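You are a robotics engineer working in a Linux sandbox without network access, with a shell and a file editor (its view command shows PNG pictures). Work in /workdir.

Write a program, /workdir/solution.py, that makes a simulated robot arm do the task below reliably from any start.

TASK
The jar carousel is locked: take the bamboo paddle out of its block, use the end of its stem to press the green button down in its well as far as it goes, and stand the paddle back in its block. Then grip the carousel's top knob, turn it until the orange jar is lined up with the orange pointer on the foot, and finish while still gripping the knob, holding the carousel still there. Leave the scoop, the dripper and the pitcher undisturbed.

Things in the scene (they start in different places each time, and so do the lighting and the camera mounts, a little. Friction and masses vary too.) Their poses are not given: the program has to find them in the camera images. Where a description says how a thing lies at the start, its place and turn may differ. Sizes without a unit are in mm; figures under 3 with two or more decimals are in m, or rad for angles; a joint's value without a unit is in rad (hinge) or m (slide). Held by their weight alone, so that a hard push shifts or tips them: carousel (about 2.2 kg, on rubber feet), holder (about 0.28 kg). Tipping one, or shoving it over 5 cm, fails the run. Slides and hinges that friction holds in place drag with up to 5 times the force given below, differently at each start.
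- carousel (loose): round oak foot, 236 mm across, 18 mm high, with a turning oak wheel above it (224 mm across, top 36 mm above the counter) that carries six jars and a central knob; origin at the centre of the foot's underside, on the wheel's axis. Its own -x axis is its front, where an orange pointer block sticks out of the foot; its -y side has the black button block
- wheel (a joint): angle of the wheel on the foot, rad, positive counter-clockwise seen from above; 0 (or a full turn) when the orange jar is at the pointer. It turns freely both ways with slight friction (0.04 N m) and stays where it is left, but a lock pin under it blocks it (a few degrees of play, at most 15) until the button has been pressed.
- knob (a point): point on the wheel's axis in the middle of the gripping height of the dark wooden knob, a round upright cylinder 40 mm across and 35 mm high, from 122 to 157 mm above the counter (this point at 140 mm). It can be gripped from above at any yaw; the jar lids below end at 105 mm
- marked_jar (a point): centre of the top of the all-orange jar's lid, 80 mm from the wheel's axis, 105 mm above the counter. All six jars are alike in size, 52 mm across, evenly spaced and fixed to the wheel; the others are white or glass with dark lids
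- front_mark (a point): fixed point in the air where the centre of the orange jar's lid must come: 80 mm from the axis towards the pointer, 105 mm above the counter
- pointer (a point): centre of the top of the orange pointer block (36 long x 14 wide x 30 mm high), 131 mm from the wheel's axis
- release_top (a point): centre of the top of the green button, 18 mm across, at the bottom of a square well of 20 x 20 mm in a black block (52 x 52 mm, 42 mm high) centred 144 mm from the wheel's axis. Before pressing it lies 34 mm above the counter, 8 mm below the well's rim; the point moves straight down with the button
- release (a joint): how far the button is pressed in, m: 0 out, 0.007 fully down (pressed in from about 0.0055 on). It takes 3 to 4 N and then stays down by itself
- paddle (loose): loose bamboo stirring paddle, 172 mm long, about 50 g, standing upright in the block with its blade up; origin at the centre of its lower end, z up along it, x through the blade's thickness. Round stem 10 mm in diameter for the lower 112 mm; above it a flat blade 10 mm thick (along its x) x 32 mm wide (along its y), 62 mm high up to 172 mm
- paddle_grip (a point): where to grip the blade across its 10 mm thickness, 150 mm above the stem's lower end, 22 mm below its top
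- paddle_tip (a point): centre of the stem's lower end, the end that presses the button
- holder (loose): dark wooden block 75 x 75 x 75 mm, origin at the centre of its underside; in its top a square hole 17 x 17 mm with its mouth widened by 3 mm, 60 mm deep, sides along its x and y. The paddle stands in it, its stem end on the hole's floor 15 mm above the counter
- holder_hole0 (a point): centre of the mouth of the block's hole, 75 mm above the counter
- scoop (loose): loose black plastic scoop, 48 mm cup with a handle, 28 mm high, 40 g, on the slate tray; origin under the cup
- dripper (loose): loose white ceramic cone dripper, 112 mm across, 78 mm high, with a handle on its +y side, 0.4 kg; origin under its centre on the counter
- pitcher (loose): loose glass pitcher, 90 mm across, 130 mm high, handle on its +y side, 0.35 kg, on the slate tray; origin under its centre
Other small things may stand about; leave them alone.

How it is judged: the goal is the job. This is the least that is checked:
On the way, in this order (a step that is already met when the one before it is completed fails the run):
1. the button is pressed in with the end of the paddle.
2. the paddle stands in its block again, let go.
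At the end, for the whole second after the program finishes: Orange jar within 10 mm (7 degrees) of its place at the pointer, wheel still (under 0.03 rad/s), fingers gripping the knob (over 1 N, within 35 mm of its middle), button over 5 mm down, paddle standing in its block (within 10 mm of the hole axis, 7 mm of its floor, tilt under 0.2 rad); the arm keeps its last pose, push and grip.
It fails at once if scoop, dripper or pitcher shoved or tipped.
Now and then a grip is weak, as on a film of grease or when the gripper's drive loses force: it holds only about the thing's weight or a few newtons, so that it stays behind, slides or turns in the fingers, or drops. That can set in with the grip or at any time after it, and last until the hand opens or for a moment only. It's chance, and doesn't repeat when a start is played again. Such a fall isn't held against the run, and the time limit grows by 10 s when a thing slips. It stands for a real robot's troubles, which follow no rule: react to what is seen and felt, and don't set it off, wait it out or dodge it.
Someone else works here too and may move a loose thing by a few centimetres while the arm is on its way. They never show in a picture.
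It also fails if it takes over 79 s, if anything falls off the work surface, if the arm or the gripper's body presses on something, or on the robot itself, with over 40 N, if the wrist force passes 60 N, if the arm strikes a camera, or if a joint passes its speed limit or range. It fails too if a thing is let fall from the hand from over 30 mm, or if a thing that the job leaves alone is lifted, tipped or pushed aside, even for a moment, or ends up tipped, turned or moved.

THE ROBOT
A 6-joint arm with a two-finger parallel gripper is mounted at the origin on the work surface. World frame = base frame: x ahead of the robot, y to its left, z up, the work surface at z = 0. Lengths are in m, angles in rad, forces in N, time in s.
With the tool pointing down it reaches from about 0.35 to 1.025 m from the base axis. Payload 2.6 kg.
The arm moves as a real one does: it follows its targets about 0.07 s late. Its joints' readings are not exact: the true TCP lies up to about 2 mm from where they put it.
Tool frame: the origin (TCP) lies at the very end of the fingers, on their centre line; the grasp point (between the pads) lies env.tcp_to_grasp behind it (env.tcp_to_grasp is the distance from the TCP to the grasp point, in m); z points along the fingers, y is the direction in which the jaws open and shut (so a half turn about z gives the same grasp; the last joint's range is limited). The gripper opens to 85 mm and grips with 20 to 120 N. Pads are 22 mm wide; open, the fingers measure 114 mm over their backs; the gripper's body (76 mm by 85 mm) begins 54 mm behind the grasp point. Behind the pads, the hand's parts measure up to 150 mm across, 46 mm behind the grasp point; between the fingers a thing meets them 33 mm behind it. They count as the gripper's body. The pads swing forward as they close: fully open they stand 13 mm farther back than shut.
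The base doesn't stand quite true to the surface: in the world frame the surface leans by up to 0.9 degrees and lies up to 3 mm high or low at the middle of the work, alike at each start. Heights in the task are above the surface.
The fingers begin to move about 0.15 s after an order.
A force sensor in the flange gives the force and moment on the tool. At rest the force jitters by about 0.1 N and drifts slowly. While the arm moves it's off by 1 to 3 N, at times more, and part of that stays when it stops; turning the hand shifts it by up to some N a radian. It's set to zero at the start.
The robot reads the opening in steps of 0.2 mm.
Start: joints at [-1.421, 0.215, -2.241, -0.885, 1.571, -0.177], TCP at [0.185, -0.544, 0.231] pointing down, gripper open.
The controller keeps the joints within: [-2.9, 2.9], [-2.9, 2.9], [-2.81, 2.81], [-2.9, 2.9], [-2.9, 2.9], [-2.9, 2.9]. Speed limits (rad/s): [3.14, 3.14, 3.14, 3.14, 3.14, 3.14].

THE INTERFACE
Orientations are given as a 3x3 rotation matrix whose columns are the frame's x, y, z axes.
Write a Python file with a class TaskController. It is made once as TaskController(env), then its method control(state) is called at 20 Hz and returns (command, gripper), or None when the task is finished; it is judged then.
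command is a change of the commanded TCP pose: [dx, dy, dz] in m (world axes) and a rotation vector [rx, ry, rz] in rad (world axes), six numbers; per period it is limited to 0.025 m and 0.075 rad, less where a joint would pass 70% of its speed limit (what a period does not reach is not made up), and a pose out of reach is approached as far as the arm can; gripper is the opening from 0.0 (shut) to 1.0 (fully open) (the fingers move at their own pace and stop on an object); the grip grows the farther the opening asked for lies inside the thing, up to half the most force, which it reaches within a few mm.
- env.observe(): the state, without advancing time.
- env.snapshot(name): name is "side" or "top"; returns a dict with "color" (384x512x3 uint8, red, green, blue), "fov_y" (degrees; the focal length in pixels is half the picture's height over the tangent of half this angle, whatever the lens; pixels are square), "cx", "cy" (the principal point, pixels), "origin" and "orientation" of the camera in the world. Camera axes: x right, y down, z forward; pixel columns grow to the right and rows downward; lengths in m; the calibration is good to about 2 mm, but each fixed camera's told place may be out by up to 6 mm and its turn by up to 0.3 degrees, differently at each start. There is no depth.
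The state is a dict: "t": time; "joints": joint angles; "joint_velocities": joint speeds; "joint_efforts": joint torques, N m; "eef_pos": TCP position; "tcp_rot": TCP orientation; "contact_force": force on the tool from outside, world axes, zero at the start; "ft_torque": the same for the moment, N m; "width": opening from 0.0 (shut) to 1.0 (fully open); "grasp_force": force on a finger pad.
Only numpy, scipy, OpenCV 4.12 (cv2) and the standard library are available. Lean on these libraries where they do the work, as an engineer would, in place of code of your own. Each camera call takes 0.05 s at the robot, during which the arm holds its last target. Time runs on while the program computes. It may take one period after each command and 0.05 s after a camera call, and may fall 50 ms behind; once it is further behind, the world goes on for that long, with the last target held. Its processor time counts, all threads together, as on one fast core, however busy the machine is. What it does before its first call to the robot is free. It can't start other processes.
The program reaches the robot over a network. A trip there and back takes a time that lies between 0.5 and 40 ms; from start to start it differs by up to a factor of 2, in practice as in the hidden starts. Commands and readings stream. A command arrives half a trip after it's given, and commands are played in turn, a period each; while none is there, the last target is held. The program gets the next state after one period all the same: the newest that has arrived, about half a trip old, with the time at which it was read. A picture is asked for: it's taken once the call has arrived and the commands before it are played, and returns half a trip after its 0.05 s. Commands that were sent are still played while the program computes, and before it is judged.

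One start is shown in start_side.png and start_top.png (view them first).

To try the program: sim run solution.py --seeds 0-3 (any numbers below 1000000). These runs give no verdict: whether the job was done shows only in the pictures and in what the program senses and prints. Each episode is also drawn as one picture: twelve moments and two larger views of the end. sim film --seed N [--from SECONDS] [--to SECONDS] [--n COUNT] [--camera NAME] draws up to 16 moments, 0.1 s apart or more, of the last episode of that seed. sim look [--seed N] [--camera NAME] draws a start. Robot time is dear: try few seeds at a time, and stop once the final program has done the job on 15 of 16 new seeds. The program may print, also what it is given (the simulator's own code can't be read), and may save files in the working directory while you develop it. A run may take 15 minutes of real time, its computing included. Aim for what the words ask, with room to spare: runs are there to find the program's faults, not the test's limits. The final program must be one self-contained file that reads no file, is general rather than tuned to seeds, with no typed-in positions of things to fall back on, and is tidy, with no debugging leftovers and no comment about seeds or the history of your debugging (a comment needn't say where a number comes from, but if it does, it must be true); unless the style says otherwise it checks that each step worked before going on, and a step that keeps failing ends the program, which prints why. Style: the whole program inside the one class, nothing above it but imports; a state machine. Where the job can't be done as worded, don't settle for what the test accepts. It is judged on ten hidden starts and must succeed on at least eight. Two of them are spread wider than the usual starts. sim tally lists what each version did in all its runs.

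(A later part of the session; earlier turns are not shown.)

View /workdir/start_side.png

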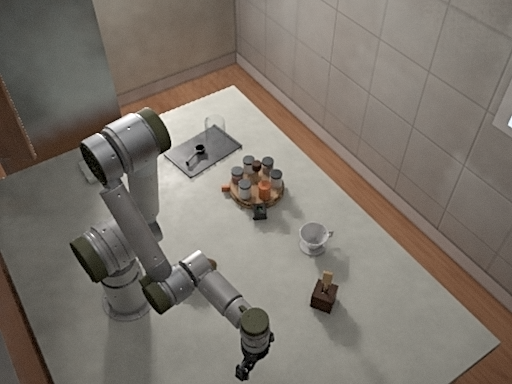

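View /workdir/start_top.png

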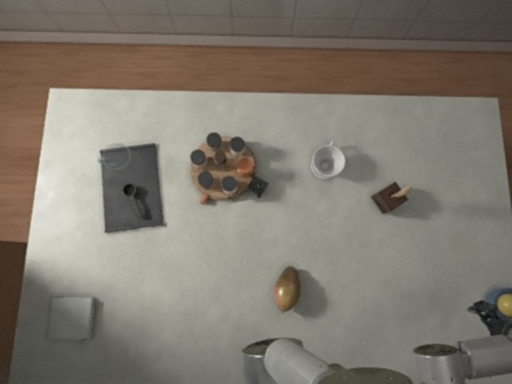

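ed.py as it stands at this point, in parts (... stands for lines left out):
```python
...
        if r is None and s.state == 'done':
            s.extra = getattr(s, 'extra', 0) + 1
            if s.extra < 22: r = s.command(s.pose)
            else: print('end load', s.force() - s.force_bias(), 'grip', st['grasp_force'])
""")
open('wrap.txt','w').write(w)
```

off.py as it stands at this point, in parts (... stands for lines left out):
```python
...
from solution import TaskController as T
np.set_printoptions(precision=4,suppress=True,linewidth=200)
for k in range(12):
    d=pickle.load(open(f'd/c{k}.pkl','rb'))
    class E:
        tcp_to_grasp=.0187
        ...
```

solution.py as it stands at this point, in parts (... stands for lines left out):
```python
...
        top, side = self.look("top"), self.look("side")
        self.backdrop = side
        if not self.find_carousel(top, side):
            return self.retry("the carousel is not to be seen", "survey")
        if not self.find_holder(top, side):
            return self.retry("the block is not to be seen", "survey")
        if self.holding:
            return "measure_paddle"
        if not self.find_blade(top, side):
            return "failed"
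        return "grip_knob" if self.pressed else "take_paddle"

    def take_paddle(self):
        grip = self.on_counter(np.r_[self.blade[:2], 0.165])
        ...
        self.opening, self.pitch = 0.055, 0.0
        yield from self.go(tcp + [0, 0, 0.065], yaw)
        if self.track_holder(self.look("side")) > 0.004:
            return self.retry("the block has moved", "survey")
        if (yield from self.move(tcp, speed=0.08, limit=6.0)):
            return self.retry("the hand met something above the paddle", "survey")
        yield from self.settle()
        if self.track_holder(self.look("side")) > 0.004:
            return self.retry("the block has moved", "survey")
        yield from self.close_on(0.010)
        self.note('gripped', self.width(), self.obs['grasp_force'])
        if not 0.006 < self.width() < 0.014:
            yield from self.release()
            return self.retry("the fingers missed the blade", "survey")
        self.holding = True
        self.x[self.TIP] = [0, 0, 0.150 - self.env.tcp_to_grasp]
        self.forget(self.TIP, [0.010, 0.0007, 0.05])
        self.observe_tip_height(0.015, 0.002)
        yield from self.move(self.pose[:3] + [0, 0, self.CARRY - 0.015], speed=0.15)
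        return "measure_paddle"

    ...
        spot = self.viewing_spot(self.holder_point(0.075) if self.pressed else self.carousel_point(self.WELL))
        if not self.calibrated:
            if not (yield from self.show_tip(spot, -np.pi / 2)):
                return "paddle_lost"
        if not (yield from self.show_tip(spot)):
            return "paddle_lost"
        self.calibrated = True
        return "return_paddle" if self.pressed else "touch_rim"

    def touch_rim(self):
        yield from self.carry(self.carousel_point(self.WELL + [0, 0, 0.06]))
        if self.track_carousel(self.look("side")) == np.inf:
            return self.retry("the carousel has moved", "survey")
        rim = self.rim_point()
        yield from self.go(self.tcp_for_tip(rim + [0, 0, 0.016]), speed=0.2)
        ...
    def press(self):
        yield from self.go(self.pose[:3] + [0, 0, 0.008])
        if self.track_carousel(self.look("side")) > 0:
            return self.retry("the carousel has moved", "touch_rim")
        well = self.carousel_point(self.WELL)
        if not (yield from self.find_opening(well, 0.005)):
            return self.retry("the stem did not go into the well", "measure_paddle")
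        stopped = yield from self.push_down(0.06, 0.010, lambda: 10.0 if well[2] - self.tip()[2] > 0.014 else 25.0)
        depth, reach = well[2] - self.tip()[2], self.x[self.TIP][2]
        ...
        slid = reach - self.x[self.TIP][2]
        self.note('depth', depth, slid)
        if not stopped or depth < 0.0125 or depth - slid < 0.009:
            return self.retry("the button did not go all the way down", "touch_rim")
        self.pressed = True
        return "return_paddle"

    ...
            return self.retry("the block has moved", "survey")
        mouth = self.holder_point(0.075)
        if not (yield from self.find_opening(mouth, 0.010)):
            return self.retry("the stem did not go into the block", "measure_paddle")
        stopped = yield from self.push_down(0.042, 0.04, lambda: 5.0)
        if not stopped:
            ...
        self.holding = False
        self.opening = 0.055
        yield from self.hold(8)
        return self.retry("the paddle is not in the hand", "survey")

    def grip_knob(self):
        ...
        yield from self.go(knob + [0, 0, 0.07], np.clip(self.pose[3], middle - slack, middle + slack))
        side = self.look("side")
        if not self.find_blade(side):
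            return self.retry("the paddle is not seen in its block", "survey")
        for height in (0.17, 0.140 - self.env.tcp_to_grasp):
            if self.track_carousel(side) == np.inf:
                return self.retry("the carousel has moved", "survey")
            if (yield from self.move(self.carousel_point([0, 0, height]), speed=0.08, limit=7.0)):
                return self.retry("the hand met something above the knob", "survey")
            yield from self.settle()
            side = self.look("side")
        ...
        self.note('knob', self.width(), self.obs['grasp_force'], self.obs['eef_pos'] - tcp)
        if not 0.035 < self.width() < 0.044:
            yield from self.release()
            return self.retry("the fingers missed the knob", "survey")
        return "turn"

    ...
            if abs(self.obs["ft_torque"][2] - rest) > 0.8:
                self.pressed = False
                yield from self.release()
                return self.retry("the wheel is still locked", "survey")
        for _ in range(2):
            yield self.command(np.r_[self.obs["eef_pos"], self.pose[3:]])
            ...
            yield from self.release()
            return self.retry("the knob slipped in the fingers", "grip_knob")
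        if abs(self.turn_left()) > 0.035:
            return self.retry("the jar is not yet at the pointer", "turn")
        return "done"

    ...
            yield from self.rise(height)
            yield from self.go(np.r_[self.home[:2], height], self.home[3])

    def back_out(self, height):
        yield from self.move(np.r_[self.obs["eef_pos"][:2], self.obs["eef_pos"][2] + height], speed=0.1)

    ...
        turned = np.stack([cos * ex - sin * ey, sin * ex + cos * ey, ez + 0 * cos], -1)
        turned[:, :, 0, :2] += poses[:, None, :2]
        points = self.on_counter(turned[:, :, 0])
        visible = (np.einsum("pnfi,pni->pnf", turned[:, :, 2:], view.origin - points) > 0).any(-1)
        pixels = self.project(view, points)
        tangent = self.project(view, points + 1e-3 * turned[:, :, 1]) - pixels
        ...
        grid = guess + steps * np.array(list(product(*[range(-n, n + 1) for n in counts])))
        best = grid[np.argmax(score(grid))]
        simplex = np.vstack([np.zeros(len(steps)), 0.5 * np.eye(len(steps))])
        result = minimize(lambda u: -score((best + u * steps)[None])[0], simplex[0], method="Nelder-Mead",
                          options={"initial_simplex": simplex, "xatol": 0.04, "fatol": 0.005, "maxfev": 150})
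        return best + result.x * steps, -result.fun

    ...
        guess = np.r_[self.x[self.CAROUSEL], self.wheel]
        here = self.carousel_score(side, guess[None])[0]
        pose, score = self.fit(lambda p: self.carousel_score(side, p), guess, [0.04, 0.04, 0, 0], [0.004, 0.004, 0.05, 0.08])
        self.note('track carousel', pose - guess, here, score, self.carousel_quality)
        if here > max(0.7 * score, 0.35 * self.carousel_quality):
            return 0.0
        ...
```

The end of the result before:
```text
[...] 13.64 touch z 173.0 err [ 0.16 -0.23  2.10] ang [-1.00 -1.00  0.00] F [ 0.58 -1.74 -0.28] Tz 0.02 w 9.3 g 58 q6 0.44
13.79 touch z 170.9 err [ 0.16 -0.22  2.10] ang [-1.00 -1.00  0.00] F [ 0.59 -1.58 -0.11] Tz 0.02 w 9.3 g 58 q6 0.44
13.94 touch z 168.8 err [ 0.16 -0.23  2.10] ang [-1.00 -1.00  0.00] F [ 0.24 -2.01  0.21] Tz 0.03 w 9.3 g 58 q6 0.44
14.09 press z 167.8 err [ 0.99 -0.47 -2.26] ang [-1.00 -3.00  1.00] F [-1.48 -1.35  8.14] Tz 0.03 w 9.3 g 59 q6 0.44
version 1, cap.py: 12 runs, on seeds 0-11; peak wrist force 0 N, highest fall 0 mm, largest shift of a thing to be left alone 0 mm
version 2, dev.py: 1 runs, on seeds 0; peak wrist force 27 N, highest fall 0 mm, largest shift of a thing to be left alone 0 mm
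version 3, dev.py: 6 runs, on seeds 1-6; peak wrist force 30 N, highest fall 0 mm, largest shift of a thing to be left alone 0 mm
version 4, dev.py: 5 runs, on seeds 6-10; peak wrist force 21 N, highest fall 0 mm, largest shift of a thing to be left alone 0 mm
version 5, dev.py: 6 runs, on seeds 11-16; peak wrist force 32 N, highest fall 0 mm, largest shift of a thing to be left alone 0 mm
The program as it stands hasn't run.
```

```bash
cd /workdir; cat > slope.py <<'E'
import pickle,glob,numpy as np
np.set_printoptions(precision=4,suppress=True,linewidth=200)
A=[];b=[];H=[]
for f in sorted(glob.glob('log/*.pkl')):
    st=pickle.load(open(f,'rb'))['steps']
    g=[s for s in st if s['obs']['grasp_force']>30][3]['obs']['eef_pos']
    pr=[s['obs']['eef_pos'] for s in st if s['state']=='press'];p=min(pr,key=lambda p:p[2])
    A.append((p-g)[:2]);b.append(p[2]-g[2]-.012+.0003);print(f,A[-1],round(b[-1]*1e3,1))
A=np.array(A);b=np.array(b);k=np.abs(b)<.006
x=np.linalg.lstsq(A[k],b[k],rcond=None)[0];print(x,(A[k]@x-b[k])*1e3)
E
python slope.py
```

```text
log/339652.pkl [0.1829 0.255 ] -1.0
log/340754.pkl [0.0484 0.1459] -0.0
log/343314.pkl [-0.0032  0.2773] 1.1
log/348717.pkl [-0.0331  0.374 ] 3.8
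log/349114.pkl [0.1018 0.2249] 2.2
log/351148.pkl [0.1508 0.3532] 6.1
log/352055.pkl [0.0991 0.144 ] -0.5
log/352099.pkl [-0.0566  0.1872] 1.2
log/352406.pkl [0.0638 0.2911] 0.3
log/358899.pkl [-0.0559  0.2592] 1.7
log/360026.pkl [0.0653 0.314 ] 0.6
log/366164.pkl [-0.0505  0.3538] 1.8
log/372027.pkl [0.0932 0.3775] 0.6
log/372759.pkl [0.0986 0.2159] -0.1
log/376762.pkl [-0.0661  0.177 ] 1.3
log/378616.pkl [0.1649 0.3109] -0.7
log/379305.pkl [-0.0676  0.2571] 2.0
[-0.0108  0.005 ] [ 0.3192  0.2286  0.316  -1.6199 -2.197   0.1583  0.3196  0.4897  0.2053  0.2466  0.539   0.3034  0.1295  0.3053  0.467   0.0359]
```

```bash
cd /workdir; cp solution.py v5.py; cat > solution.py <<'E'
from itertools import product
from types import SimpleNamespace

import cv2
import numpy as np
from scipy.optimize import approx_fprime, minimize
from scipy.spatial.transform import Rotation


class TaskController:
    """Unlocks the jar carousel with the paddle and turns the orange jar to the pointer.

    A state machine. Each state is a generator that yields one command per period and
    returns the name of the next state:

        survey > take_paddle > measure_paddle > touch_rim > press > return_paddle
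               > grip_knob > turn > done

    A failed check leads back to an earlier state, or to pick_up_paddle > stand_paddle
    for a paddle that has fallen; a check that keeps failing leads to "failed".

    Things are found by fitting their edges to the pictures. The cameras' told poses are
    too rough for the well, so a Kalman filter estimates their errors together with the
    things' poses, from pictures of the held stem and from a touch on the well's rim.
    """

    DT = 0.05
    TRIES = 5
    FULL_OPENING = 0.085
    FIRM = 10.0            # pad force below which a grip counts as weak
    CARRY = 0.130          # height of the carried stem's end, clear of the jars
    GRIP = 0.150           # from the stem's end to the place where the blade is held
    PICK_TILT = 0.44       # slant of the hand that takes a lying paddle
    LEAN = (-0.011, 0.004)  # slope of the counter in the base frame, measured by touch

    # Points of the carousel, in its own frame.
    WELL = np.array([0.0, -0.144, 0.042])
    MARKS = np.array([WELL, [-0.131, 0.0, 0.030], [0.0, 0.0, 0.105]])
    KNOB = np.array([0.0, 0.0, 0.140])

    # Parts of the filter's state: each camera's error (turn, shift), the counter (height, slopes),
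    # the carousel and the block (x, y, yaw), and the stem's end in the tool frame.
    CAMERA = {"top": slice(0, 6), "side": slice(6, 12)}
    COUNTER, CAROUSEL, BLOCK, TIP = slice(12, 15), slice(15, 18), slice(18, 21), slice(21, 24)

    def __init__(self, env):
        self.env = env
        self.build_models()
        self.x = np.r_[np.zeros(13), self.LEAN, np.zeros(9)]
        self.cov = np.diag(np.r_[([0.0025] * 3 + [0.0035] * 3) * 2, [0.002] * 3, [0.1] * 9] ** 2)
        self.obs = env.observe()
        yaw = np.arctan2(self.obs["tcp_rot"][1, 0], self.obs["tcp_rot"][0, 0])
        self.pose = np.r_[self.obs["eef_pos"], yaw, 0.0]  # commanded x, y, z, yaw, pitch
        self.home = self.pose.copy()
        self.opening, self.pitch = self.FULL_OPENING, 0.0
        self.rests = [[yaw, 0.0, 0.0]]
        self.holding = self.calibrated = self.pressed = False
        self.last_surprise = np.inf
        self.failures = {}
        self.enter("survey")

    def control(self, state):
        self.obs = state
        while self.state not in ("done", "failed"):
            try:
                return next(self.activity)
            except StopIteration as stop:
                self.enter(stop.value)
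        return None

    def enter(self, state):
        self.state = state
        if state not in ("done", "failed"):
            self.activity = getattr(self, state)()

    def retry(self, why, state):
        self.failures[why] = self.failures.get(why, 0) + 1
        if self.failures[why] >= self.TRIES:
            print(f"Giving up after {self.TRIES} tries: {why}.")
            return "failed"
        print(f"{self.obs['t']:.1f} s: {why}; next: {state}.")
        return state

    # ------------------------------------------------------------------ states

    def survey(self):
        """Find everything with the arm out of both cameras' way."""
        if np.linalg.norm(self.pose[:2] - self.home[:2]) > 0.01:
            height = self.home[2] + (0.05 if self.holding else 0.0)
            self.pitch = self.pitch if self.holding else 0.0
            yield from self.rise(height)
            yield from self.go(np.r_[self.home[:2], height], self.home[3])
        top, side = self.look("top"), self.look("side")
        self.backdrop = side
        if not self.find_carousel(top, side):
            return self.retry("the carousel is not to be seen", "survey")
        if not self.find_block(top, side):
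            return self.retry("the block is not to be seen", "survey")
        if self.holding:
            return "measure_paddle"
        if self.find_blade(top, side):
            return "grip_knob" if self.pressed else "take_paddle"
        if self.find_fallen_paddle(top, side):
            return "pick_up_paddle"
        return self.retry("the paddle is neither in its block nor lying free on the counter", "survey")

    def take_paddle(self):
        tcp = self.on_counter(np.r_[self.blade[:2], 0.015 + self.GRIP - self.env.tcp_to_grasp])
        yaw = self.nearest(self.blade[2] + np.pi / 2, self.facing_yaw(tcp) - np.pi / 2, np.pi)
        self.opening, self.pitch = 0.055, 0.0
        yield from self.go(tcp + [0, 0, 0.07], yaw)
        for height in (0.05, 0.0, None):
            if self.track_block(self.look("side")) > 0.004:
                return self.retry("the block has moved", "survey")
            if height is not None and not (yield from self.descend(tcp + [0, 0, height])):
                return self.retry("the hand met something above the paddle", "survey")
        yield from self.close_on(0.010)
        if not 0.006 < self.width() < 0.014:
            yield from self.release()
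            return self.retry("the fingers missed the blade", "survey")
        if self.obs["grasp_force"] < self.FIRM:
            yield from self.release()
            return self.retry("the grip on the blade is weak", "survey")
        self.holding = True
        self.x[self.TIP] = [0, 0, self.GRIP - self.env.tcp_to_grasp]
        self.forget(self.TIP, [0.010, 0.0007, 0.003])
        yield from self.move(self.pose[:3] + [0, 0, self.CARRY - 0.015], speed=0.15)
        return "measure_paddle"

    def measure_paddle(self):
        """Show the stem to the side camera. Two hand yaws tell its place in the hand from the camera's error."""
        spot = self.viewing_spot(self.block_point(0.075) if self.pressed else self.carousel_point(self.WELL))
        for turn in [0.0] if self.calibrated else [-np.pi / 2, 0.0]:
            if not (yield from self.show_tip(spot, turn)):
                return "paddle_lost"
        self.calibrated = True
        return "return_paddle" if self.pressed else "touch_rim"

    def touch_rim(self):
        """Feel the height of the well's rim, which also fixes the well's distance from the side camera."""
        yield from self.carry(self.carousel_point(self.WELL + [0, 0, 0.08]))
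        if self.track_carousel(self.look("side")) == np.inf:
            return self.retry("the carousel has moved", "survey")
        yield from self.move(self.tcp_for_tip(self.rim_point() + [0, 0, 0.075]))
        for height in (0.045, 0.014):
            if not (yield from self.descend(self.tcp_for_tip(self.rim_point() + [0, 0, height]))):
                return self.retry("the stem met something above the well", "measure_paddle")
            if self.track_carousel(self.look("side")) > 0:
                return self.retry("the carousel has moved", "touch_rim")
        touched = yield from self.push_down(0.035, 0.014, 2.5)
        touch, surprise = self.obs, self.tip()[2] - self.rim_point()[2]
        self.note('rim', touched, surprise) #DEV
        yield from self.go(self.obs["eef_pos"] + [0, 0, 0.007])
        if self.track_carousel(self.look("side")) > 0:
            return self.retry("the carousel has moved", "touch_rim")
        repeated, self.last_surprise = abs(surprise - self.last_surprise) < 0.002, surprise
        if not touched or (abs(surprise) > 0.007 and not repeated):
            return self.retry("the stem did not meet the well's rim where it should", "measure_paddle")
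        self.update(lambda x: self.tip(x, touch)[2] - self.on_counter(np.r_[self.tip(x, touch)[:2], self.WELL[2]], x)[2],
                    0.0, 0.0005)
        self.tcp_at_rim = touch["eef_pos"][2]
        return "press"

    def press(self):
        """Press to the button's hard stop, 15 mm under the rim, and check that the paddle did not give instead."""
        if not (yield from self.find_opening(self.carousel_point(self.WELL), 0.005)):
            return self.retry("the stem did not go into the well", "measure_paddle")
        stopped = yield from self.push_down(0.05, 0.010, 25.0, firm_below=self.tcp_at_rim - 0.014)
        depth, reach = self.tcp_at_rim - self.obs["eef_pos"][2], self.x[self.TIP][2]
        yield from self.back_out(depth + 0.015)
        if not (yield from self.show_tip(self.viewing_spot(self.block_point(0.075)))):
            return "paddle_lost"
        slid = reach - self.x[self.TIP][2]
        self.note('depth', depth, slid) #DEV
        if not (stopped and depth > 0.0135 and 0.010 < depth - max(slid, 0.0) < 0.021):
            return self.retry("the button did not go all the way down", "measure_paddle")
        self.pressed = True
        return "return_paddle"

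    def return_paddle(self):
        yield from self.carry(self.block_point(0.10))
        if self.track_block(self.look("side")) == np.inf:
            return self.retry("the block has moved", "survey")
        if not (yield from self.insert()):
            return self.retry("the stem did not go into the block", "measure_paddle")
        yield from self.release()
        return "grip_knob"

    def grip_knob(self):
        self.opening, self.pitch = self.FULL_OPENING, 0.0
        knob, turn = self.carousel_point(self.KNOB), self.turn_left()
        # Start at a yaw that leaves the last joint room for the whole turn.
        middle, slack = np.arctan2(knob[1], knob[0]) - 0.15 - turn / 2, 2.2 - abs(turn) / 2
        yield from self.go(knob + [0, 0, 0.07], np.clip(self.pose[3], middle - slack, middle + slack))
        side = self.look("side")
        if not self.find_blade(side):
            return self.retry("the paddle is not seen in its block", "survey")
        for height in (0.026, -self.env.tcp_to_grasp):
            if self.track_carousel(side) == np.inf:
                return self.retry("the carousel has moved", "survey")
            tcp = self.carousel_point(self.KNOB + [0, 0, height])
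            yield from self.move(np.r_[tcp[:2], self.pose[2]])
            if not (yield from self.descend(tcp)):
                return self.retry("the hand met something above the knob", "survey")
            side = self.look("side")
        if self.track_carousel(side) > 0:
            yield from self.rise(knob[2] + 0.07)
            return self.retry("the carousel has moved", "grip_knob")
        yield from self.close_on(0.040)
        self.note('knob', self.width(), self.obs['grasp_force'], self.obs['eef_pos'] - tcp) #DEV
        if not 0.035 < self.width() < 0.044:
            yield from self.release()
            return self.retry("the fingers missed the knob", "survey")
        return "turn"

    def turn(self):
        turn, start, rest = self.turn_left(), self.pose[3], self.obs["ft_torque"][2]
        for share in np.r_[self.profile(abs(turn) / 0.8), np.ones(5)]:
            yield self.command(np.r_[self.yielded(2.5), start + share * turn, 0.0])
            if abs(self.obs["ft_torque"][2] - rest) > 0.8:
                self.pressed = False
                yield from self.release()
                return self.retry("the wheel is still locked", "survey")
        # The servos would build up force against any position error that is left standing.
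        for _ in range(2):
            yield self.command(np.r_[self.obs["eef_pos"], self.pose[3:]])
            yield from self.hold(3)
        expected = self.wheel + turn
        self.track_wheel(self.look("top"), self.look("side"), expected)
        yield from self.hold(1)
        self.note('left', self.turn_left(), self.wheel - expected) #DEV
        if abs(self.nearest(self.wheel - expected, 0.0, 2 * np.pi)) > 0.15 or self.obs["grasp_force"] < self.FIRM:
            yield from self.release()
            return self.retry("the grip on the knob did not hold", "grip_knob")
        if abs(self.turn_left()) > 0.035:
            return self.retry("the jar is not yet at the pointer", "turn")
        return "done"

    def paddle_lost(self):
        self.holding, self.opening = False, 0.055
        yield from self.hold(8)
        return self.retry("the paddle is not in the hand", "survey")

    def pick_up_paddle(self):
        """Take a lying paddle by the edges of its blade, the hand slanted towards the stem."""
        grip = self.placed([0, 0, 0], self.fallen)
        yaw = self.nearest(self.fallen[2], np.arctan2(grip[1], grip[0]) - 0.15, np.pi)
        ahead = np.sign(np.cos(yaw - self.fallen[2]))
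        self.opening, self.pitch = 0.050, -ahead * self.PICK_TILT
        yield from self.go(grip + [0, 0, 0.23], yaw)
        if not (yield from self.descend(grip + [0, 0, 0.06], 0.12)) or not (yield from self.descend(grip + [0, 0, 0.016])):
            return self.retry("the hand met something above the fallen paddle", "survey")
        touched = yield from self.push_down(0.025, 0.014, 3.0)
        height = self.obs["eef_pos"][2] - grip[2]
        self.note('counter', touched, height) #DEV
        if not touched or height > 0.008:
            return self.retry("the fingers did not get down beside the fallen paddle", "survey")
        # The pads swing forward as they close, so they need some room above the counter.
        yield from self.go(self.obs["eef_pos"] + [0, 0, 0.003])
        yield from self.close_on(0.032)
        self.note('picked', self.width(), self.obs['grasp_force'], self.obs['eef_pos'] - grip) #DEV
        if not 0.028 < self.width() < 0.036 or self.obs["grasp_force"] < self.FIRM:
            yield from self.release()
            return self.retry("the fingers did not get hold of the fallen paddle", "survey")
        end = self.placed([self.GRIP, 0, 0.005], self.fallen)
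        self.x[self.TIP] = self.obs["tcp_rot"].T @ (end - self.obs["eef_pos"]) * [1, 0, 1]
        self.forget(self.TIP, [0.003, 0.001, 0.003])
        yield from self.move(self.pose[:3] + [0, 0, 0.27], speed=0.25)
        return "stand_paddle"

    def stand_paddle(self):
        """Tip the hand over until the paddle is upright, and put it into the block."""
        ahead = -np.sign(self.pitch)
        spot = self.viewing_spot(self.block_point(0.075))
        # Tipping sideways to the arm keeps the wrist high and within reach.
        yaw = np.arctan2(spot[1], spot[0]) + ahead * np.pi / 2
        self.pitch = 0.0
        yield from self.move(np.r_[spot[:2], self.pose[2]], yaw)
        self.pitch = ahead * (np.pi / 2 - self.PICK_TILT)
        yield from self.move(self.tcp_for_tip(spot), turn_speed=0.9)
        yield from self.settle()
        if self.width() < 0.005 or not self.track_tip(self.look("side")):
            return "paddle_lost"
        yield from self.carry(self.block_point(0.10))
        self.track_block(self.look("side"))
        while not (yield from self.insert()):
            if self.retry("the fallen paddle did not go into the block", "stand_paddle") == "failed":
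                return "failed"
            yield from self.carry(spot)
            if not self.track_tip(self.look("side")):
                return "paddle_lost"
            yield from self.carry(self.block_point(0.10))
            self.track_block(self.look("side"))
        self.opening = 0.060
        yield from self.hold(11)
        yield from self.move(self.pose[:3] - 0.06 * self.obs["tcp_rot"][:, 2], speed=0.15)
        yield from self.move(self.pose[:3] + [0, 0, 0.08])
        return "survey"

    # ------------------------------------------------------------------ motion

    @staticmethod
    def nearest(angle, to, period):
        return to + (angle - to + period / 2) % period - period / 2

    @staticmethod
    def hand_rotation(yaw, pitch):
        return Rotation.from_euler("ZYX", [yaw, pitch, np.pi])

    def width(self):
        return self.obs["width"] * self.FULL_OPENING

    def command(self, pose):
        turn = self.hand_rotation(*pose[3:]) * self.hand_rotation(*self.pose[3:]).inv()
        step = np.r_[pose[:3] - self.pose[:3], turn.as_rotvec()]
        self.pose = np.array(pose)
        return step, self.opening / self.FULL_OPENING

    def hold(self, periods):
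        """Stand still; returns the force at rest."""
        forces = []
        for _ in range(periods):
            yield self.command(self.pose)
            forces.append(self.obs["contact_force"])
        return np.mean(forces[-3:], axis=0)

    def profile(self, cruise):
        """The share of the way after each period, for a trapezoid of speed."""
        rate = np.convolve(np.ones(int(cruise / self.DT) + 1), np.ones(round(min(0.35, 0.15 + cruise) / self.DT)))
        return np.cumsum(rate) / rate.sum()

    def move(self, position, yaw=None, speed=0.35, turn_speed=1.35, limit=np.inf):
        """Move in a line; returns False as soon as the force has changed by more than the limit."""
        start, rest = self.pose.copy(), self.obs["contact_force"]
        span = np.r_[position, start[3] if yaw is None else yaw, self.pitch] - start
        for share in self.profile(max(np.linalg.norm(span[:3]) / speed, np.linalg.norm(span[3:]) / turn_speed)):
            yield self.command(start + share * span)
            if np.linalg.norm(self.obs["contact_force"] - rest) > limit:
                return False
        return True

    def settle(self):
        for count in range(12):
            yield self.command(self.pose)
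            if count >= 2 and np.linalg.norm(self.obs["eef_pos"] - self.pose[:3]) < 0.0012:
                return

    def go(self, position, yaw=None, speed=0.35):
        """Move through free air and come to rest, making up for what a speed limit cut off."""
        yield from self.move(position, yaw, speed)
        yield from self.settle()
        if np.linalg.norm(self.obs["eef_pos"] - self.pose[:3]) > 0.005:
            self.note('resync', self.obs["eef_pos"] - self.pose[:3]) #DEV
            self.pose[:3] = self.obs["eef_pos"]
            yield from self.move(position, yaw, speed)
            yield from self.settle()
        if abs(self.pitch) < 0.1:
            self.rests.append([self.pose[3], *self.obs["contact_force"][:2]])

    def descend(self, position, speed=0.05):
        """Go down ready to recoil; returns whether the way was free."""
        yield from self.hold(1)
        if (yield from self.move(position, speed=speed, limit=6.0)):
            yield from self.hold(3)
            return True
        yield self.command(np.r_[self.obs["eef_pos"] + [0, 0, 0.004], self.pose[3:]])
        yield from self.back_out(0.02)
        return False

    def back_out(self, height):
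        yield from self.move(self.obs["eef_pos"] + [0, 0, height], speed=0.1)

    def rise(self, height):
        if self.pose[2] < height - 0.012:
            yield from self.move(np.r_[self.pose[:2], height], speed=0.2)

    def carry(self, point, yaw=None):
        """Bring the stem's end to a point, clear of the jars and, where it is in the way, of the knob."""
        target = self.tcp_for_tip(point, yaw)
        path = np.linspace(self.tip(), point, 30)[:, :2]
        if np.linalg.norm(path - self.x[self.CAROUSEL][:2], axis=1).min() < 0.07:
            yield from self.rise(self.tcp_for_tip([0, 0, 0.2])[2])
            yield from self.move(np.r_[target[:2], self.pose[2]], yaw)
        else:
            yield from self.rise(min(target[2], self.tcp_for_tip([0, 0, self.CARRY])[2]))
        yield from self.go(target, yaw)

    def push_down(self, depth, speed, limit, firm_below=-np.inf):
        """Feel downwards; returns whether the force limit was met. Below firm_below a firm touch is enough."""
        rest = yield from self.hold(3)
        for step in np.r_[np.full(round(depth / speed / self.DT), speed * self.DT), np.zeros(2)]:
            yield self.command(self.pose - [0, 0, step, 0, 0])
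            if (self.obs["contact_force"] - rest)[2] > (self.FIRM if self.obs["eef_pos"][2] < firm_below else limit):
                return True
        return False

    def find_opening(self, mouth, depth):
        """Get the stem's end into a hole, trying beside the expected place if it meets the edge."""
        axes = Rotation.from_euler("z", self.facing_yaw(mouth))
        for right, away in [(0, 0), (0, 1), (0, -1), (1, 0), (-1, 0)]:
            above = self.tcp_for_tip(mouth + axes.apply([0.005 * right, 0.005 * away, 0.007]))
            yield from self.go(above, speed=0.06)
            if not (yield from self.push_down(0.007 + depth, 0.014, 2.5)):
                return True
            self.note('blocked', right, away, self.tip() - mouth) #DEV
            yield from self.go(above)
        return False

    def insert(self):
        """Lower the stem to the floor of the block's hole; returns whether it got there."""
        mouth, floor = self.block_point(0.075), self.block_point(0.015)
        if not (yield from self.find_opening(mouth, 0.010)):
            return False
        stopped = (yield from self.push_down(0.040, 0.04, 5.0)) or (yield from self.push_down(0.05, 0.014, 3.0))
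        self.note('insert', stopped, self.tip() - floor) #DEV
        if stopped and self.tip()[2] < floor[2] + 0.012:
            yield self.command(np.r_[self.pose[:2], self.obs["eef_pos"][2], self.pose[3:]])
            return True
        yield from self.back_out(mouth[2] - self.tip()[2] + 0.02)
        return False

    def load(self):
        """The force since the grip began, less the sensor's bias, which turns with the hand."""
        yaw, fx, fy = np.array(self.rests).T
        bias = np.linalg.lstsq(np.c_[np.exp(1j * yaw), np.ones(len(yaw))], fx + 1j * fy, rcond=0.05)[0][0]
        shift = bias * (np.exp(1j * self.pose[3]) - np.exp(1j * self.grip_yaw))
        return self.obs["contact_force"] - self.grip_rest - [shift.real, shift.imag, 0]

    def yielded(self, deadband):
        """The next target of a hand that gives way to what it holds."""
        load = self.load()
        give = np.clip(4e-5 * (load - np.clip(load, -deadband, deadband)), -6e-4, 6e-4)
        return self.pose[:3] + give + 0.12 * (self.obs["eef_pos"] - self.pose[:3])

    def close_on(self, size):
        self.opening = size + 0.014
        self.grip_rest, self.grip_yaw = (yield from self.hold(10)), self.pose[3]
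        self.pose[:3] = self.obs["eef_pos"]
        for self.opening in np.r_[np.linspace(size + 0.014, size - 0.008, 12), np.zeros(7)]:
            yield self.command(np.r_[self.yielded(1.0), self.pose[3:]])

    def release(self):
        self.opening, self.holding = min(self.FULL_OPENING, self.width() + 0.035), False
        yield from self.hold(11)
        yield from self.move(self.pose[:3] + [0, 0, 0.075], speed=0.2)

    def show_tip(self, spot, turn=0.0):
        """Measure the held stem and set it upright; returns False if the hand is empty."""
        for _ in range(3):
            if self.width() < 0.005:
                return False
            yield from self.carry(spot, self.facing_yaw(spot) + turn)
            if not self.track_tip(self.look("side")):
                return False
            if turn or abs(self.stem_lean) < 0.05:
                break
            self.pitch = np.clip(self.pitch - self.stem_lean, -0.5, 0.5)
        return True

    # ------------------------------------------------------------------ geometry

    def on_counter(self, points, x=None):
        """World coordinates of points given by their place on the counter and their height above it."""
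        height, *slope = (self.x if x is None else x)[self.COUNTER]
        world = np.array(points, float)
        world[..., 2] += height + (world[..., :2] - [0.55, 0.0]) @ slope
        world[..., :2] -= np.asarray(points)[..., 2:] * slope
        return world

    def placed(self, local, pose, x=None):
        return self.on_counter(Rotation.from_euler("z", pose[2]).apply(local) + [pose[0], pose[1], 0], x)

    def carousel_point(self, local):
        return self.placed(local, self.x[self.CAROUSEL])

    def block_point(self, height):
        return self.placed([0, 0, height], self.x[self.BLOCK])

    def turn_left(self):
        return self.nearest(self.x[self.CAROUSEL][2] - self.wheel, 0.0, 2 * np.pi)

    def tip(self, x=None, obs=None):
        x, obs = self.x if x is None else x, obs or self.obs
        return obs["eef_pos"] + obs["tcp_rot"] @ x[self.TIP]

    def tcp_for_tip(self, point, yaw=None):
        return point - self.hand_rotation(self.pose[3] if yaw is None else yaw, self.pitch).apply(self.x[self.TIP])

    def facing_yaw(self, point):
        """The hand yaw at which the blade faces the side camera, which then sees any slip in the fingers."""
        ray = point - self.backdrop.origin
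        return np.arctan2(ray[1], ray[0]) - np.pi / 2

    def rim_point(self):
        """A point of the rim beside the well as the side camera sees it, so that an error in distance is harmless."""
        yaw = self.facing_yaw(self.carousel_point(self.WELL)) - self.x[self.CAROUSEL][2]
        across = np.array([np.cos(yaw), np.sin(yaw), 0])
        return self.carousel_point(self.WELL + np.copysign(0.018, across @ self.WELL) * across / np.abs(across).max())

    def viewing_spot(self, near):
        """A place near a point at which the side camera sees the stem against bare counter."""
        offsets = np.array(list(product(np.arange(-0.16, 0.161, 0.02), repeat=2)))
        spots = self.on_counter(np.c_[near[:2] + offsets, np.full(len(offsets), self.CARRY)])
        window = np.array(list(product([-0.025, 0, 0.025], [-0.025, 0, 0.025], np.arange(-0.04, 0.12, 0.02))))
        behind = self.sample(self.backdrop.colour, self.project(self.backdrop, spots[:, None] + window))
        clutter = np.abs(behind[..., 1]).max(1) + 0.1 * np.ptp(behind[..., 0], axis=1)
        cost = np.linalg.norm(offsets, axis=1) + 0.01 * np.maximum(clutter, 8)
        cost[np.linalg.norm(spots[:, :2] - self.x[self.CAROUSEL][:2], axis=1) < 0.15] = np.inf
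        return spots[np.argmin(cost)]

    # ------------------------------------------------------------------ filter

    def forget(self, part, sigma):
        self.cov[part, :] = self.cov[:, part] = 0
        self.cov[part, part] = np.diag(np.square(sigma))

    def update(self, predict, measured, sigma):
        jacobian = np.atleast_2d(approx_fprime(self.x, predict, 1e-6))
        spread = jacobian @ self.cov @ jacobian.T + sigma ** 2 * np.eye(len(jacobian))
        gain = self.cov @ jacobian.T @ np.linalg.inv(spread)
        self.x = self.x + gain @ np.atleast_1d(measured - predict(self.x))
        self.cov = self.cov - gain @ spread @ gain.T

    def locate(self, part, marks, *fits):
        """Place a thing anew from (view, fitted pose) pairs, by the pixels at which they put its marks."""
        seen = [(view, self.project(view, self.placed(marks, pose)).ravel()) for view, pose in fits]
        self.x[part] = fits[0][1][:3]
        self.forget(part, [0.05, 0.05, 0.3])
        for view, pixels in seen:
            self.update(lambda x: self.project(view, self.placed(marks, x[part], x), x).ravel(), pixels, 0.25)

    # ------------------------------------------------------------------ pictures and edge models

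    def look(self, name):
        """A picture as brightness, red minus blue and red minus green, with the counter made neutral grey."""
        shot = self.env.snapshot(name)
        rgb = shot["color"].astype(np.float32)
        counter = np.median(rgb[130:260:3, 130:380:3].reshape(-1, 3), axis=0)
        r, g, b = cv2.split(rgb * (150 / counter))
        colour = cv2.merge([(r + g + b) / 3, r - b, r - g])
        smooth = cv2.GaussianBlur(colour, (0, 0), 0.5)
        return SimpleNamespace(
            name=name, colour=colour, du=cv2.Scharr(smooth, -1, 1, 0) / 32, dv=cv2.Scharr(smooth, -1, 0, 1) / 32,
            origin=np.array(shot["origin"]), axes=np.array(shot["orientation"]),
            focal=rgb.shape[0] / 2 / np.tan(np.radians(shot["fov_y"]) / 2), centre=np.array([shot["cx"], shot["cy"]]))

    def project(self, view, points, x=None):
        error = (self.x if x is None else x)[self.CAMERA[view.name]]
        seen = (points - view.origin - error[3:]) @ (view.axes @ cv2.Rodrigues(error[:3])[0])
        return view.centre + view.focal * seen[..., :2] / seen[..., 2:]

    @staticmethod
    def sample(image, pixels):
        return cv2.remap(image, pixels.astype(np.float32), None, cv2.INTER_CUBIC, borderMode=cv2.BORDER_REPLICATE)

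    @staticmethod
    def box_edges(centre, size, step):
        """Rows of (point, tangent, the normals of the two faces that meet there) along a box's edges."""
        axes, half, rows = np.eye(3), np.array(size) / 2, []
        for i, a, b in product(range(3), (-1, 1), (-1, 1)):
            first, second = a * axes[(i + 1) % 3], b * axes[(i + 2) % 3]
            count = max(2, round(size[i] / step))
            for along in (2 * np.arange(count) + 1) / count - 1:
                rows.append([centre + half * (along * axes[i] + first + second), axes[i], first, second])
        return np.array(rows)

    @staticmethod
    def rim_edges(centre, radius, up):
        """The same along the upper (up = 1) or lower (up = -1) rim of an upright cylinder."""
        angle = np.linspace(0, 2 * np.pi, 14, endpoint=False)
        out = np.c_[np.cos(angle), np.sin(angle), 0 * angle]
        return np.stack([centre + radius * out, np.cross([0, 0, 1], out), out, 0 * out + [0, 0, up]], 1)

    def build_models(self):
        self.block_edges = self.box_edges([0, 0, 0.0375], [0.075] * 3, 0.008)
        blade = self.box_edges([0, 0, 0.156], [0.010, 0.032, 0.062], 0.004)
        self.blade_edges = blade[blade[:, 0, 2] > 0.133]
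        pointer = self.box_edges([-0.131, 0, 0.015], [0.036, 0.014, 0.030], 0.005)
        self.foot_edges = np.concatenate([self.box_edges([0, -0.144, 0.021], [0.052, 0.052, 0.042], 0.007),
                                          pointer[pointer[:, 0, 2] > 0.0299]])
        angle = np.arange(6) * np.pi / 3
        self.lids = np.c_[-0.08 * np.cos(angle), -0.08 * np.sin(angle), np.full(6, 0.105)]
        self.lid_edges = np.concatenate([self.rim_edges(lid - [0, 0, down], 0.0255, up)
                                         for lid in self.lids for down, up in ((0, 1), (0.009, -1))])
        # A lying paddle has its origin under the grip and its stem along x.
        self.fallen_edges = np.concatenate([self.box_edges([0.009, 0, 0.005], [0.062, 0.032, 0.010], 0.005),
                                            self.box_edges([0.095, 0, 0.005], [0.110, 0.009, 0.006], 0.010)])

    @staticmethod
    def turned(vectors, poses):
        """Local vectors turned by the yaw of each pose."""
        yaw = poses[:, 2].reshape(-1, *[1] * (vectors.ndim - 1))
        x, y, z = np.moveaxis(vectors, -1, 0)
        return np.stack([np.cos(yaw) * x - np.sin(yaw) * y, np.sin(yaw) * x + np.cos(yaw) * y, z + 0 * yaw], -1)

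    def warmth(self, view, local, poses):
        """The mean of red minus blue, which is high on wood, over local points, for each pose."""
        points = self.on_counter(self.turned(local, poses) + poses[:, None, :3] * [1, 1, 0])
        return self.sample(view.colour, self.project(view, points))[..., 1].mean(1)

    def edge_score(self, view, edges, poses):
        """How well the picture's gradients cross a model's visible edges, for each pose (x, y, yaw)."""
        edges = self.turned(edges, poses)
        points = self.on_counter(edges[:, :, 0] + poses[:, None, :3] * [1, 1, 0])
        visible = (np.einsum("pnfi,pni->pnf", edges[:, :, 2:], view.origin - points) > 0).any(-1)
        pixels = self.project(view, points)
        tangent = self.project(view, points + 1e-3 * edges[:, :, 1]) - pixels
        length = np.linalg.norm(tangent, axis=-1, keepdims=True)
        tu, tv = np.split(tangent / length, 2, axis=-1)
        du, dv = self.sample(view.du, pixels), self.sample(view.dv, pixels)
        across = np.linalg.norm(du * tv - dv * tu, axis=-1)
        along = np.linalg.norm(du * tu + dv * tv, axis=-1)
        return np.average(np.sqrt(across + 2) - np.sqrt(along / 2 + 2), axis=1, weights=visible * length[..., 0])

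    def carousel_score(self, view, poses):
        """The same for poses (x, y, the foot's yaw, the wheel's yaw)."""
        return (0.4 * self.edge_score(view, self.foot_edges, poses)
                + 0.6 * self.edge_score(view, self.lid_edges, poses[:, [0, 1, 3]]))

    @staticmethod
    def fit(score, guess, spans, angle_steps):
        """Maximise a score over lengths, then angles: on a grid about the guess, then finely."""
        steps = np.r_[[0.004] * (len(guess) - len(angle_steps)), angle_steps]
        counts = np.round(np.array(spans) / steps).astype(int)
        grid = guess + steps * np.array(list(product(*[range(-n, n + 1) for n in counts])))
        best = grid[np.argmax(score(grid))]
        simplex = np.vstack([np.zeros(len(steps)), 0.5 * np.eye(len(steps))])
        result = minimize(lambda u: -score((best + u * steps)[None])[0], simplex[0], method="Nelder-Mead",
                          options={"initial_simplex": simplex, "xatol": 0.04, "fatol": 0.005, "maxfev": 150})
        return best + result.x * steps, -result.fun

    def wood_map(self, view, height):
        """A 4 mm grid over the arm's reach, and which of its cells look like wood."""
        grid = np.stack(np.meshgrid(np.arange(0.2, 1.05, 0.004), np.arange(-0.8, 0.8, 0.004), indexing="ij"), -1)
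        points = self.on_counter(np.dstack([grid, np.full(grid.shape[:2], height)]))
        colour = self.sample(view.colour, self.project(view, points))
        return grid, (colour[..., 1] > 0.13 * colour[..., 0] + 2).astype(np.uint8)

    # ------------------------------------------------------------------ finding things

    def find_carousel(self, top, side):
        grid, wood = self.wood_map(top, 0.05)
        radius = 0.004 * np.hypot(*np.mgrid[-42:43, -42:43])
        disc, ring = radius < 0.116, (radius > 0.128) & (radius < 0.168)
        match = cv2.filter2D(wood.astype(np.float32), -1, disc / disc.sum() - ring / ring.sum())
        centre = grid.reshape(-1, 2)[match.argmax()]
        angles = np.linspace(-np.pi, np.pi, 180, endpoint=False)

        def orange_bearing(inner, outer, height):
            xy = centre - np.linspace(inner, outer, 6)[:, None, None] * np.c_[np.cos(angles), np.sin(angles)]
            points = self.on_counter(np.dstack([xy, np.full(xy.shape[:2], height)]))
            return angles[self.sample(top.colour, self.project(top, points))[..., 2].mean(0).argmax()]

        jar, steps = orange_bearing(0.065, 0.095, 0.105), [0.05, 0.08]
        guess = np.r_[centre, orange_bearing(0.127, 0.15, 0.03), jar]
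        above, top_score = self.fit(lambda p: self.carousel_score(top, p), guess, [0.012, 0.012, 0.05, 0.08], steps)
        aside, side_score = self.fit(lambda p: self.carousel_score(side, p), above, [0.032, 0.032, 0, 0], steps)
        self.note('carousel', above, aside - above, top_score, side_score) #DEV
        if min(top_score, side_score) < 1.3:
            return False
        self.locate(self.CAROUSEL, self.MARKS, (top, above), (side, aside))
        self.wheel, self.carousel_quality = above[3], side_score
        return True

    def track_carousel(self, side):
        """Follow the carousel, which the arm may partly hide; returns how far it moved, inf if it is lost."""
        guess = np.r_[self.x[self.CAROUSEL], self.wheel]
        here = self.carousel_score(side, guess[None])[0]
        if here > 0.75 * self.carousel_quality:
            return 0.0
        pose, score = self.fit(lambda p: self.carousel_score(side, p), guess, [0.044, 0.044, 0, 0], [0.05, 0.08])
        self.note('track carousel', pose - guess, here, score, self.carousel_quality) #DEV
        if here > max(0.7 * score, 0.35 * self.carousel_quality):
            return 0.0
        if score < 0.65 * self.carousel_quality:
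            return np.inf
        self.locate(self.CAROUSEL, self.MARKS, (side, pose))
        self.wheel = pose[3]
        return np.linalg.norm((pose - guess)[:2])

    def track_wheel(self, top, side, expected):
        guess = np.r_[self.x[self.CAROUSEL], expected]
        pose, _ = self.fit(lambda p: self.carousel_score(top, p) + self.carousel_score(side, p),
                           guess, [0.004, 0.004, 0.05, 0.5], [0.05, 0.05])
        lids = self.placed(self.lids, pose[[0, 1, 3]])[None]
        red = np.maximum(*[self.sample(view.colour, self.project(view, lids))[0, :, 2] for view in (top, side)])
        self.note('wheel', pose - guess, _, red.round()) #DEV
        self.x[self.CAROUSEL] = pose[:3]
        self.wheel = pose[3] + (red.argmax() * np.pi / 3 if red.max() > 22 else 0.0)

    def find_block(self, top, side):
        grid, wood = self.wood_map(top, 0.05)
        wood[np.linalg.norm(grid - self.x[self.CAROUSEL][:2], axis=-1) < 0.135] = 0
        _, labels, stats, _ = cv2.connectedComponentsWithStats(cv2.morphologyEx(wood, cv2.MORPH_OPEN, np.ones((11, 11))))
        fits = []
        for label in np.flatnonzero((stats[:, cv2.CC_STAT_AREA] > 200) & (stats[:, cv2.CC_STAT_AREA] < 1500)):
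            guess = np.r_[grid[labels == label].mean(0), 0]
            above, top_score = self.fit(lambda p: self.edge_score(top, self.block_edges, p), guess, [0.016, 0.016, 0.75], [0.15])
            aside, side_score = self.fit(lambda p: self.edge_score(side, self.block_edges, p), above, [0.008, 0.008, 0], [0.15])
            fits.append((top_score + side_score, side_score, above, aside))
        self.note('block', *[f[0] for f in fits]) #DEV
        if not fits or max(fit[0] for fit in fits) < 3.5:
            return False
        _, self.block_quality, above, aside = max(fits, key=lambda fit: fit[0])
        self.locate(self.BLOCK, [0, 0, 0.05], (top, above), (side, aside))
        return True

    def track_block(self, side):
        """Follow the block; returns how far it moved, inf if it is lost."""
        guess = self.x[self.BLOCK].copy()
        pose, score = self.fit(lambda p: self.edge_score(side, self.block_edges, p), guess, [0.044, 0.044, 0], [0.15])
        shift = np.linalg.norm((pose - guess)[:2])
        self.note('track block', pose - guess, score, self.block_quality) #DEV
        if score < (0.55 if shift < 0.004 else 0.8) * self.block_quality:
            return np.inf
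        if shift > 0.001:
            self.locate(self.BLOCK, [0, 0, 0.05], (side, pose))
        return shift

    def find_blade(self, *views):
        """Find the blade of a paddle that stands, perhaps leaning, in the block."""
        inside = np.array(list(product([0.0], [-0.011, 0, 0.011], [0.14, 0.16, 0.18])))
        self.blade, _ = self.fit(
            lambda p: sum(self.edge_score(view, self.blade_edges, p) + 0.05 * self.warmth(view, inside, p) for view in views),
            self.x[self.BLOCK], [0.016, 0.016, 1.5], [0.25])
        self.note('blade', self.blade - self.x[self.BLOCK], _, [float(self.warmth(view, inside, self.blade[None])[0]) for view in views], [float(self.edge_score(view, self.blade_edges, self.blade[None])[0]) for view in views]) #DEV
        return all(self.warmth(view, inside, self.blade[None])[0] > 14 for view in views)

    def find_fallen_paddle(self, top, side):
        grid, wood = self.wood_map(top, 0.01)
        for part, radius in ((self.CAROUSEL, 0.125), (self.BLOCK, 0.045)):
            wood[np.linalg.norm(grid - self.x[part][:2], axis=-1) < radius] = 0
        centres = grid[::2, ::2][(cv2.boxFilter(wood, -1, (15, 15), normalize=False) < 190)[::2, ::2]
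                                 & (cv2.erode(wood, np.ones((3, 3))) > 0)[::2, ::2]]
        if not len(centres):
            return False
        inside = np.array([[x, y, 0.008] for x, y in [*product([-0.012, 0.01, 0.032], [-0.009, 0.009]),
                                                      *product(np.linspace(0.055, 0.14, 6), [0])]])
        beside = np.array([[x, y, 0.004] for x, y in [*product([-0.012, 0.03], [-0.028, 0.028]), (-0.035, 0), (0.165, 0),
                                                      *product([0.06, 0.1, 0.14], [-0.017, 0.017])]])

        def outline(view, poses):
            return self.warmth(view, inside, poses) - self.warmth(view, beside, poses)

        yaws = np.linspace(-np.pi, np.pi, 72, endpoint=False)
        scores = np.array([outline(top, np.c_[centres, np.full(len(centres), yaw)]) for yaw in yaws])
        fits = []
        for _ in range(3):
            turn, place = np.unravel_index(scores.argmax(), scores.shape)
            scores[:, np.linalg.norm(centres - centres[place], axis=1) < 0.06] = -np.inf
            fits.append(self.fit(
                lambda p: sum(self.edge_score(view, self.fallen_edges, p) + 0.05 * outline(view, p) for view in (top, side)),
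                np.r_[centres[place], yaws[turn]], [0.012, 0.012, 0.08], [0.04]))
        self.fallen, _ = max(fits, key=lambda fit: fit[1])
        self.note('fallen', fits, [float(outline(view, self.fallen[None])[0]) for view in (top, side)]) #DEV
        return all(outline(view, self.fallen[None])[0] > 12 for view in (top, side))

    def track_tip(self, side):
        """Find the stem that hangs below the hand and update the place of its end; returns whether it is there."""
        grasp = self.obs["eef_pos"] - self.env.tcp_to_grasp * self.obs["tcp_rot"][:, 2]
        if abs(self.pitch) > 1.0:
            grasp = self.tip() + [0, 0, self.GRIP]
        yaw = self.facing_yaw(grasp)
        right, up = np.array([np.cos(yaw), np.sin(yaw), 0]), np.array([0, 0, 1.0])

        def stem(lines, lengths):
            sideways = lines[:, :1] - np.sin(lines[:, 1:]) * lengths
            return grasp + sideways[..., None] * right - (np.cos(lines[:, 1:]) * lengths)[..., None] * up

        def contrast(lines, lengths):
            middle, *sides = [self.sample(side.colour, self.project(side, stem(lines, lengths) + shift * right))
                              for shift in (0, -0.014, 0.014)]
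            return middle - sum(sides) / 2

        shaft = np.linspace(0.07, 0.13, 16)
        line, strength = self.fit(lambda lines: contrast(lines, shaft)[..., 1].mean(1), np.zeros(2), [0.02, 0.6], [0.03])
        if strength < 8:
            self.note('no tip', strength) #DEV
            return False
        lengths = np.arange(0.09, 0.22, 0.0005)
        profile = contrast(line[None], lengths)[0]
        length = lengths[np.argmax(np.cumsum(profile[:, 1] - strength / 2))]
        # Colour is blurred, so the end is refined with the brightness that the stem has just above it.
        shade = profile[np.abs(lengths - length + 0.014) < 0.008].mean(0)
        near = np.abs(lengths - length) < 0.02
        length = lengths[near][np.argmax(np.cumsum(profile[near] @ shade - shade @ shade / 2))]
        # Seen from above, the near edge of the end shows below its centre.
        ray = grasp - side.origin
        end = stem(line[None], np.array([length - 0.003 * abs(ray[2]) / np.linalg.norm(ray[:2])]))[0, 0]
        self.note('tip', line, length, strength, end - self.tip()) #DEV
        if np.linalg.norm(end - self.tip()) > (0.003 if self.calibrated else 0.016):
            self.forget(self.TIP, [0.02, 0.001, 0.02])
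        self.update(lambda x: self.project(side, self.tip(x), x), self.project(side, end), 0.25)
        self.stem_lean = line[1]
        return True
E
mv solution.py src.py
cat > build.sh <<'E'
cd /workdir; grep -v '#DEV' src.py > solution.py; cat src.py wrap.txt > dev.py
E
cat > go.sh <<'E'
cd /workdir; bash build.sh; sim run dev.py --seeds $1
E
python - <<'E'
w=open('/workdir/wrap.txt').read()
w=w[:w.index('    def back_out')]
w=w.replace("s.force() - s.force_bias()","s.load()")
w+='''    def carry(s, point, yaw=None):
        yield from super().carry(point, yaw)
        if os.path.exists('/workdir/DROP') and not hasattr(s, 'dropped') and s.calibrated:
            when = open('/workdir/DROP').read().split()
            if s.state == when[0]:
                s.dropped = True
                yield from s.go(s.pose[:3] + np.array(when[1:], float))
                print('FORCED DROP at', s.tip())
                s.opening = 0.013
                yield from s.hold(14)
                s.opening = 0
                yield from s.hold(8)
'''
open('/workdir/wrap.txt','w').write(w)
E
bash build.sh; cat > off.py <<'E'
import pickle,numpy as np,time,sys
from src import TaskController as T
np.set_printoptions(precision=4,suppress=True,linewidth=200)
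T.note=lambda s,*a: print(*a) if a[0] in('blade','fallen') else None
for k in range(12):
    d=pickle.load(open(f'd/c{k}.pkl','rb'))
    class E:
        tcp_to_grasp=.0187
        observe=staticmethod(lambda:d['state']); snapshot=staticmethod(lambda n:d[n])
    c=T(E);t=time.process_time()
    c.control(d['state']);print(k,c.state,time.process_time()-t)
    t=time.process_time();T.note=lambda s,*a: print(a[0],a[-1]) if a[0] in('blade','fallen') else None
    print(c.find_fallen_paddle(c.look('top'),c.look('side')),time.process_time()-t)
E
OMP_NUM_THREADS=1 python off.py
```

```text
blade [-0.0002  0.0002 -0.1361] 7.357976796531915 [30.76420021057129, 30.818450927734375] [1.5191199162943823, 2.7597243233222493]
0 take_paddle 0.925415826
fallen [37.19114685058594, 0.11850261688232422]
False 0.6422590410000002
blade [1.4046092806636816, 1.4973079836209007]
1 take_paddle 0.9208051839999998
fallen [15.711821556091309, 18.95637321472168]
True 0.6084399939999998
blade [1.9213606576941726, 2.393362286901693]
2 take_paddle 0.8721934170000005
fallen [24.170867919921875, 30.104061126708984]
True 0.6603089510000002
blade [1.7942581416249894, 2.2502189903911285]
3 take_paddle 0.8108314559999998
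fallen [15.188188552856445, 21.865734100341797]
True 0.6302520820000002
blade [2.039576593366265, 2.7925367042407103]
4 take_paddle 0.9411437739999995
fallen [34.59154510498047, 0.046810686588287354]
False 0.5059840039999992
0.0 s: the block is not to be seen; next: survey.
0.0 s: the block is not to be seen; next: survey.
0.0 s: the block is not to be seen; next: survey.
0.0 s: the block is not to be seen; next: survey.
Giving up after 5 tries: the block is not to be seen.
5 failed 1.766418616000001
fallen [15.878993034362793, 20.338777542114258]
True 0.40690916099999974
blade [1.3600339940461048, 2.5099380109589213]
6 take_paddle 0.8414158810000014
fallen [39.386375427246094, 0.3839108943939209]
False 0.39798577
blade [1.6811557486775812, 2.625893669425308]
7 take_paddle 0.8078349009999997
fallen [15.883217811584473, 25.153030395507812]
True 0.490053700999999
blade [1.4217000657342849, 2.030783391775781]
8 take_paddle 0.650616587
fallen [19.480308532714844, 21.341129302978516]
True 0.38176690199999896
blade [1.7500646277141068, 1.8198220610152318]
9 take_paddle 0.7519084990000007
fallen [40.355350494384766, 3.0517578125e-05]
False 0.5768048579999991
blade [1.776000146580803, 2.2531490571327684]
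10 take_paddle 0.6716176109999985
fallen [20.553260803222656, 5.1077375411987305]
False 0.49598102699999913
blade [1.5617569932720639, 1.8507261776380344]
11 take_paddle 0.9006187849999989
fallen [17.75678825378418, 9.916155815124512]
False 0.6219064180000018
```

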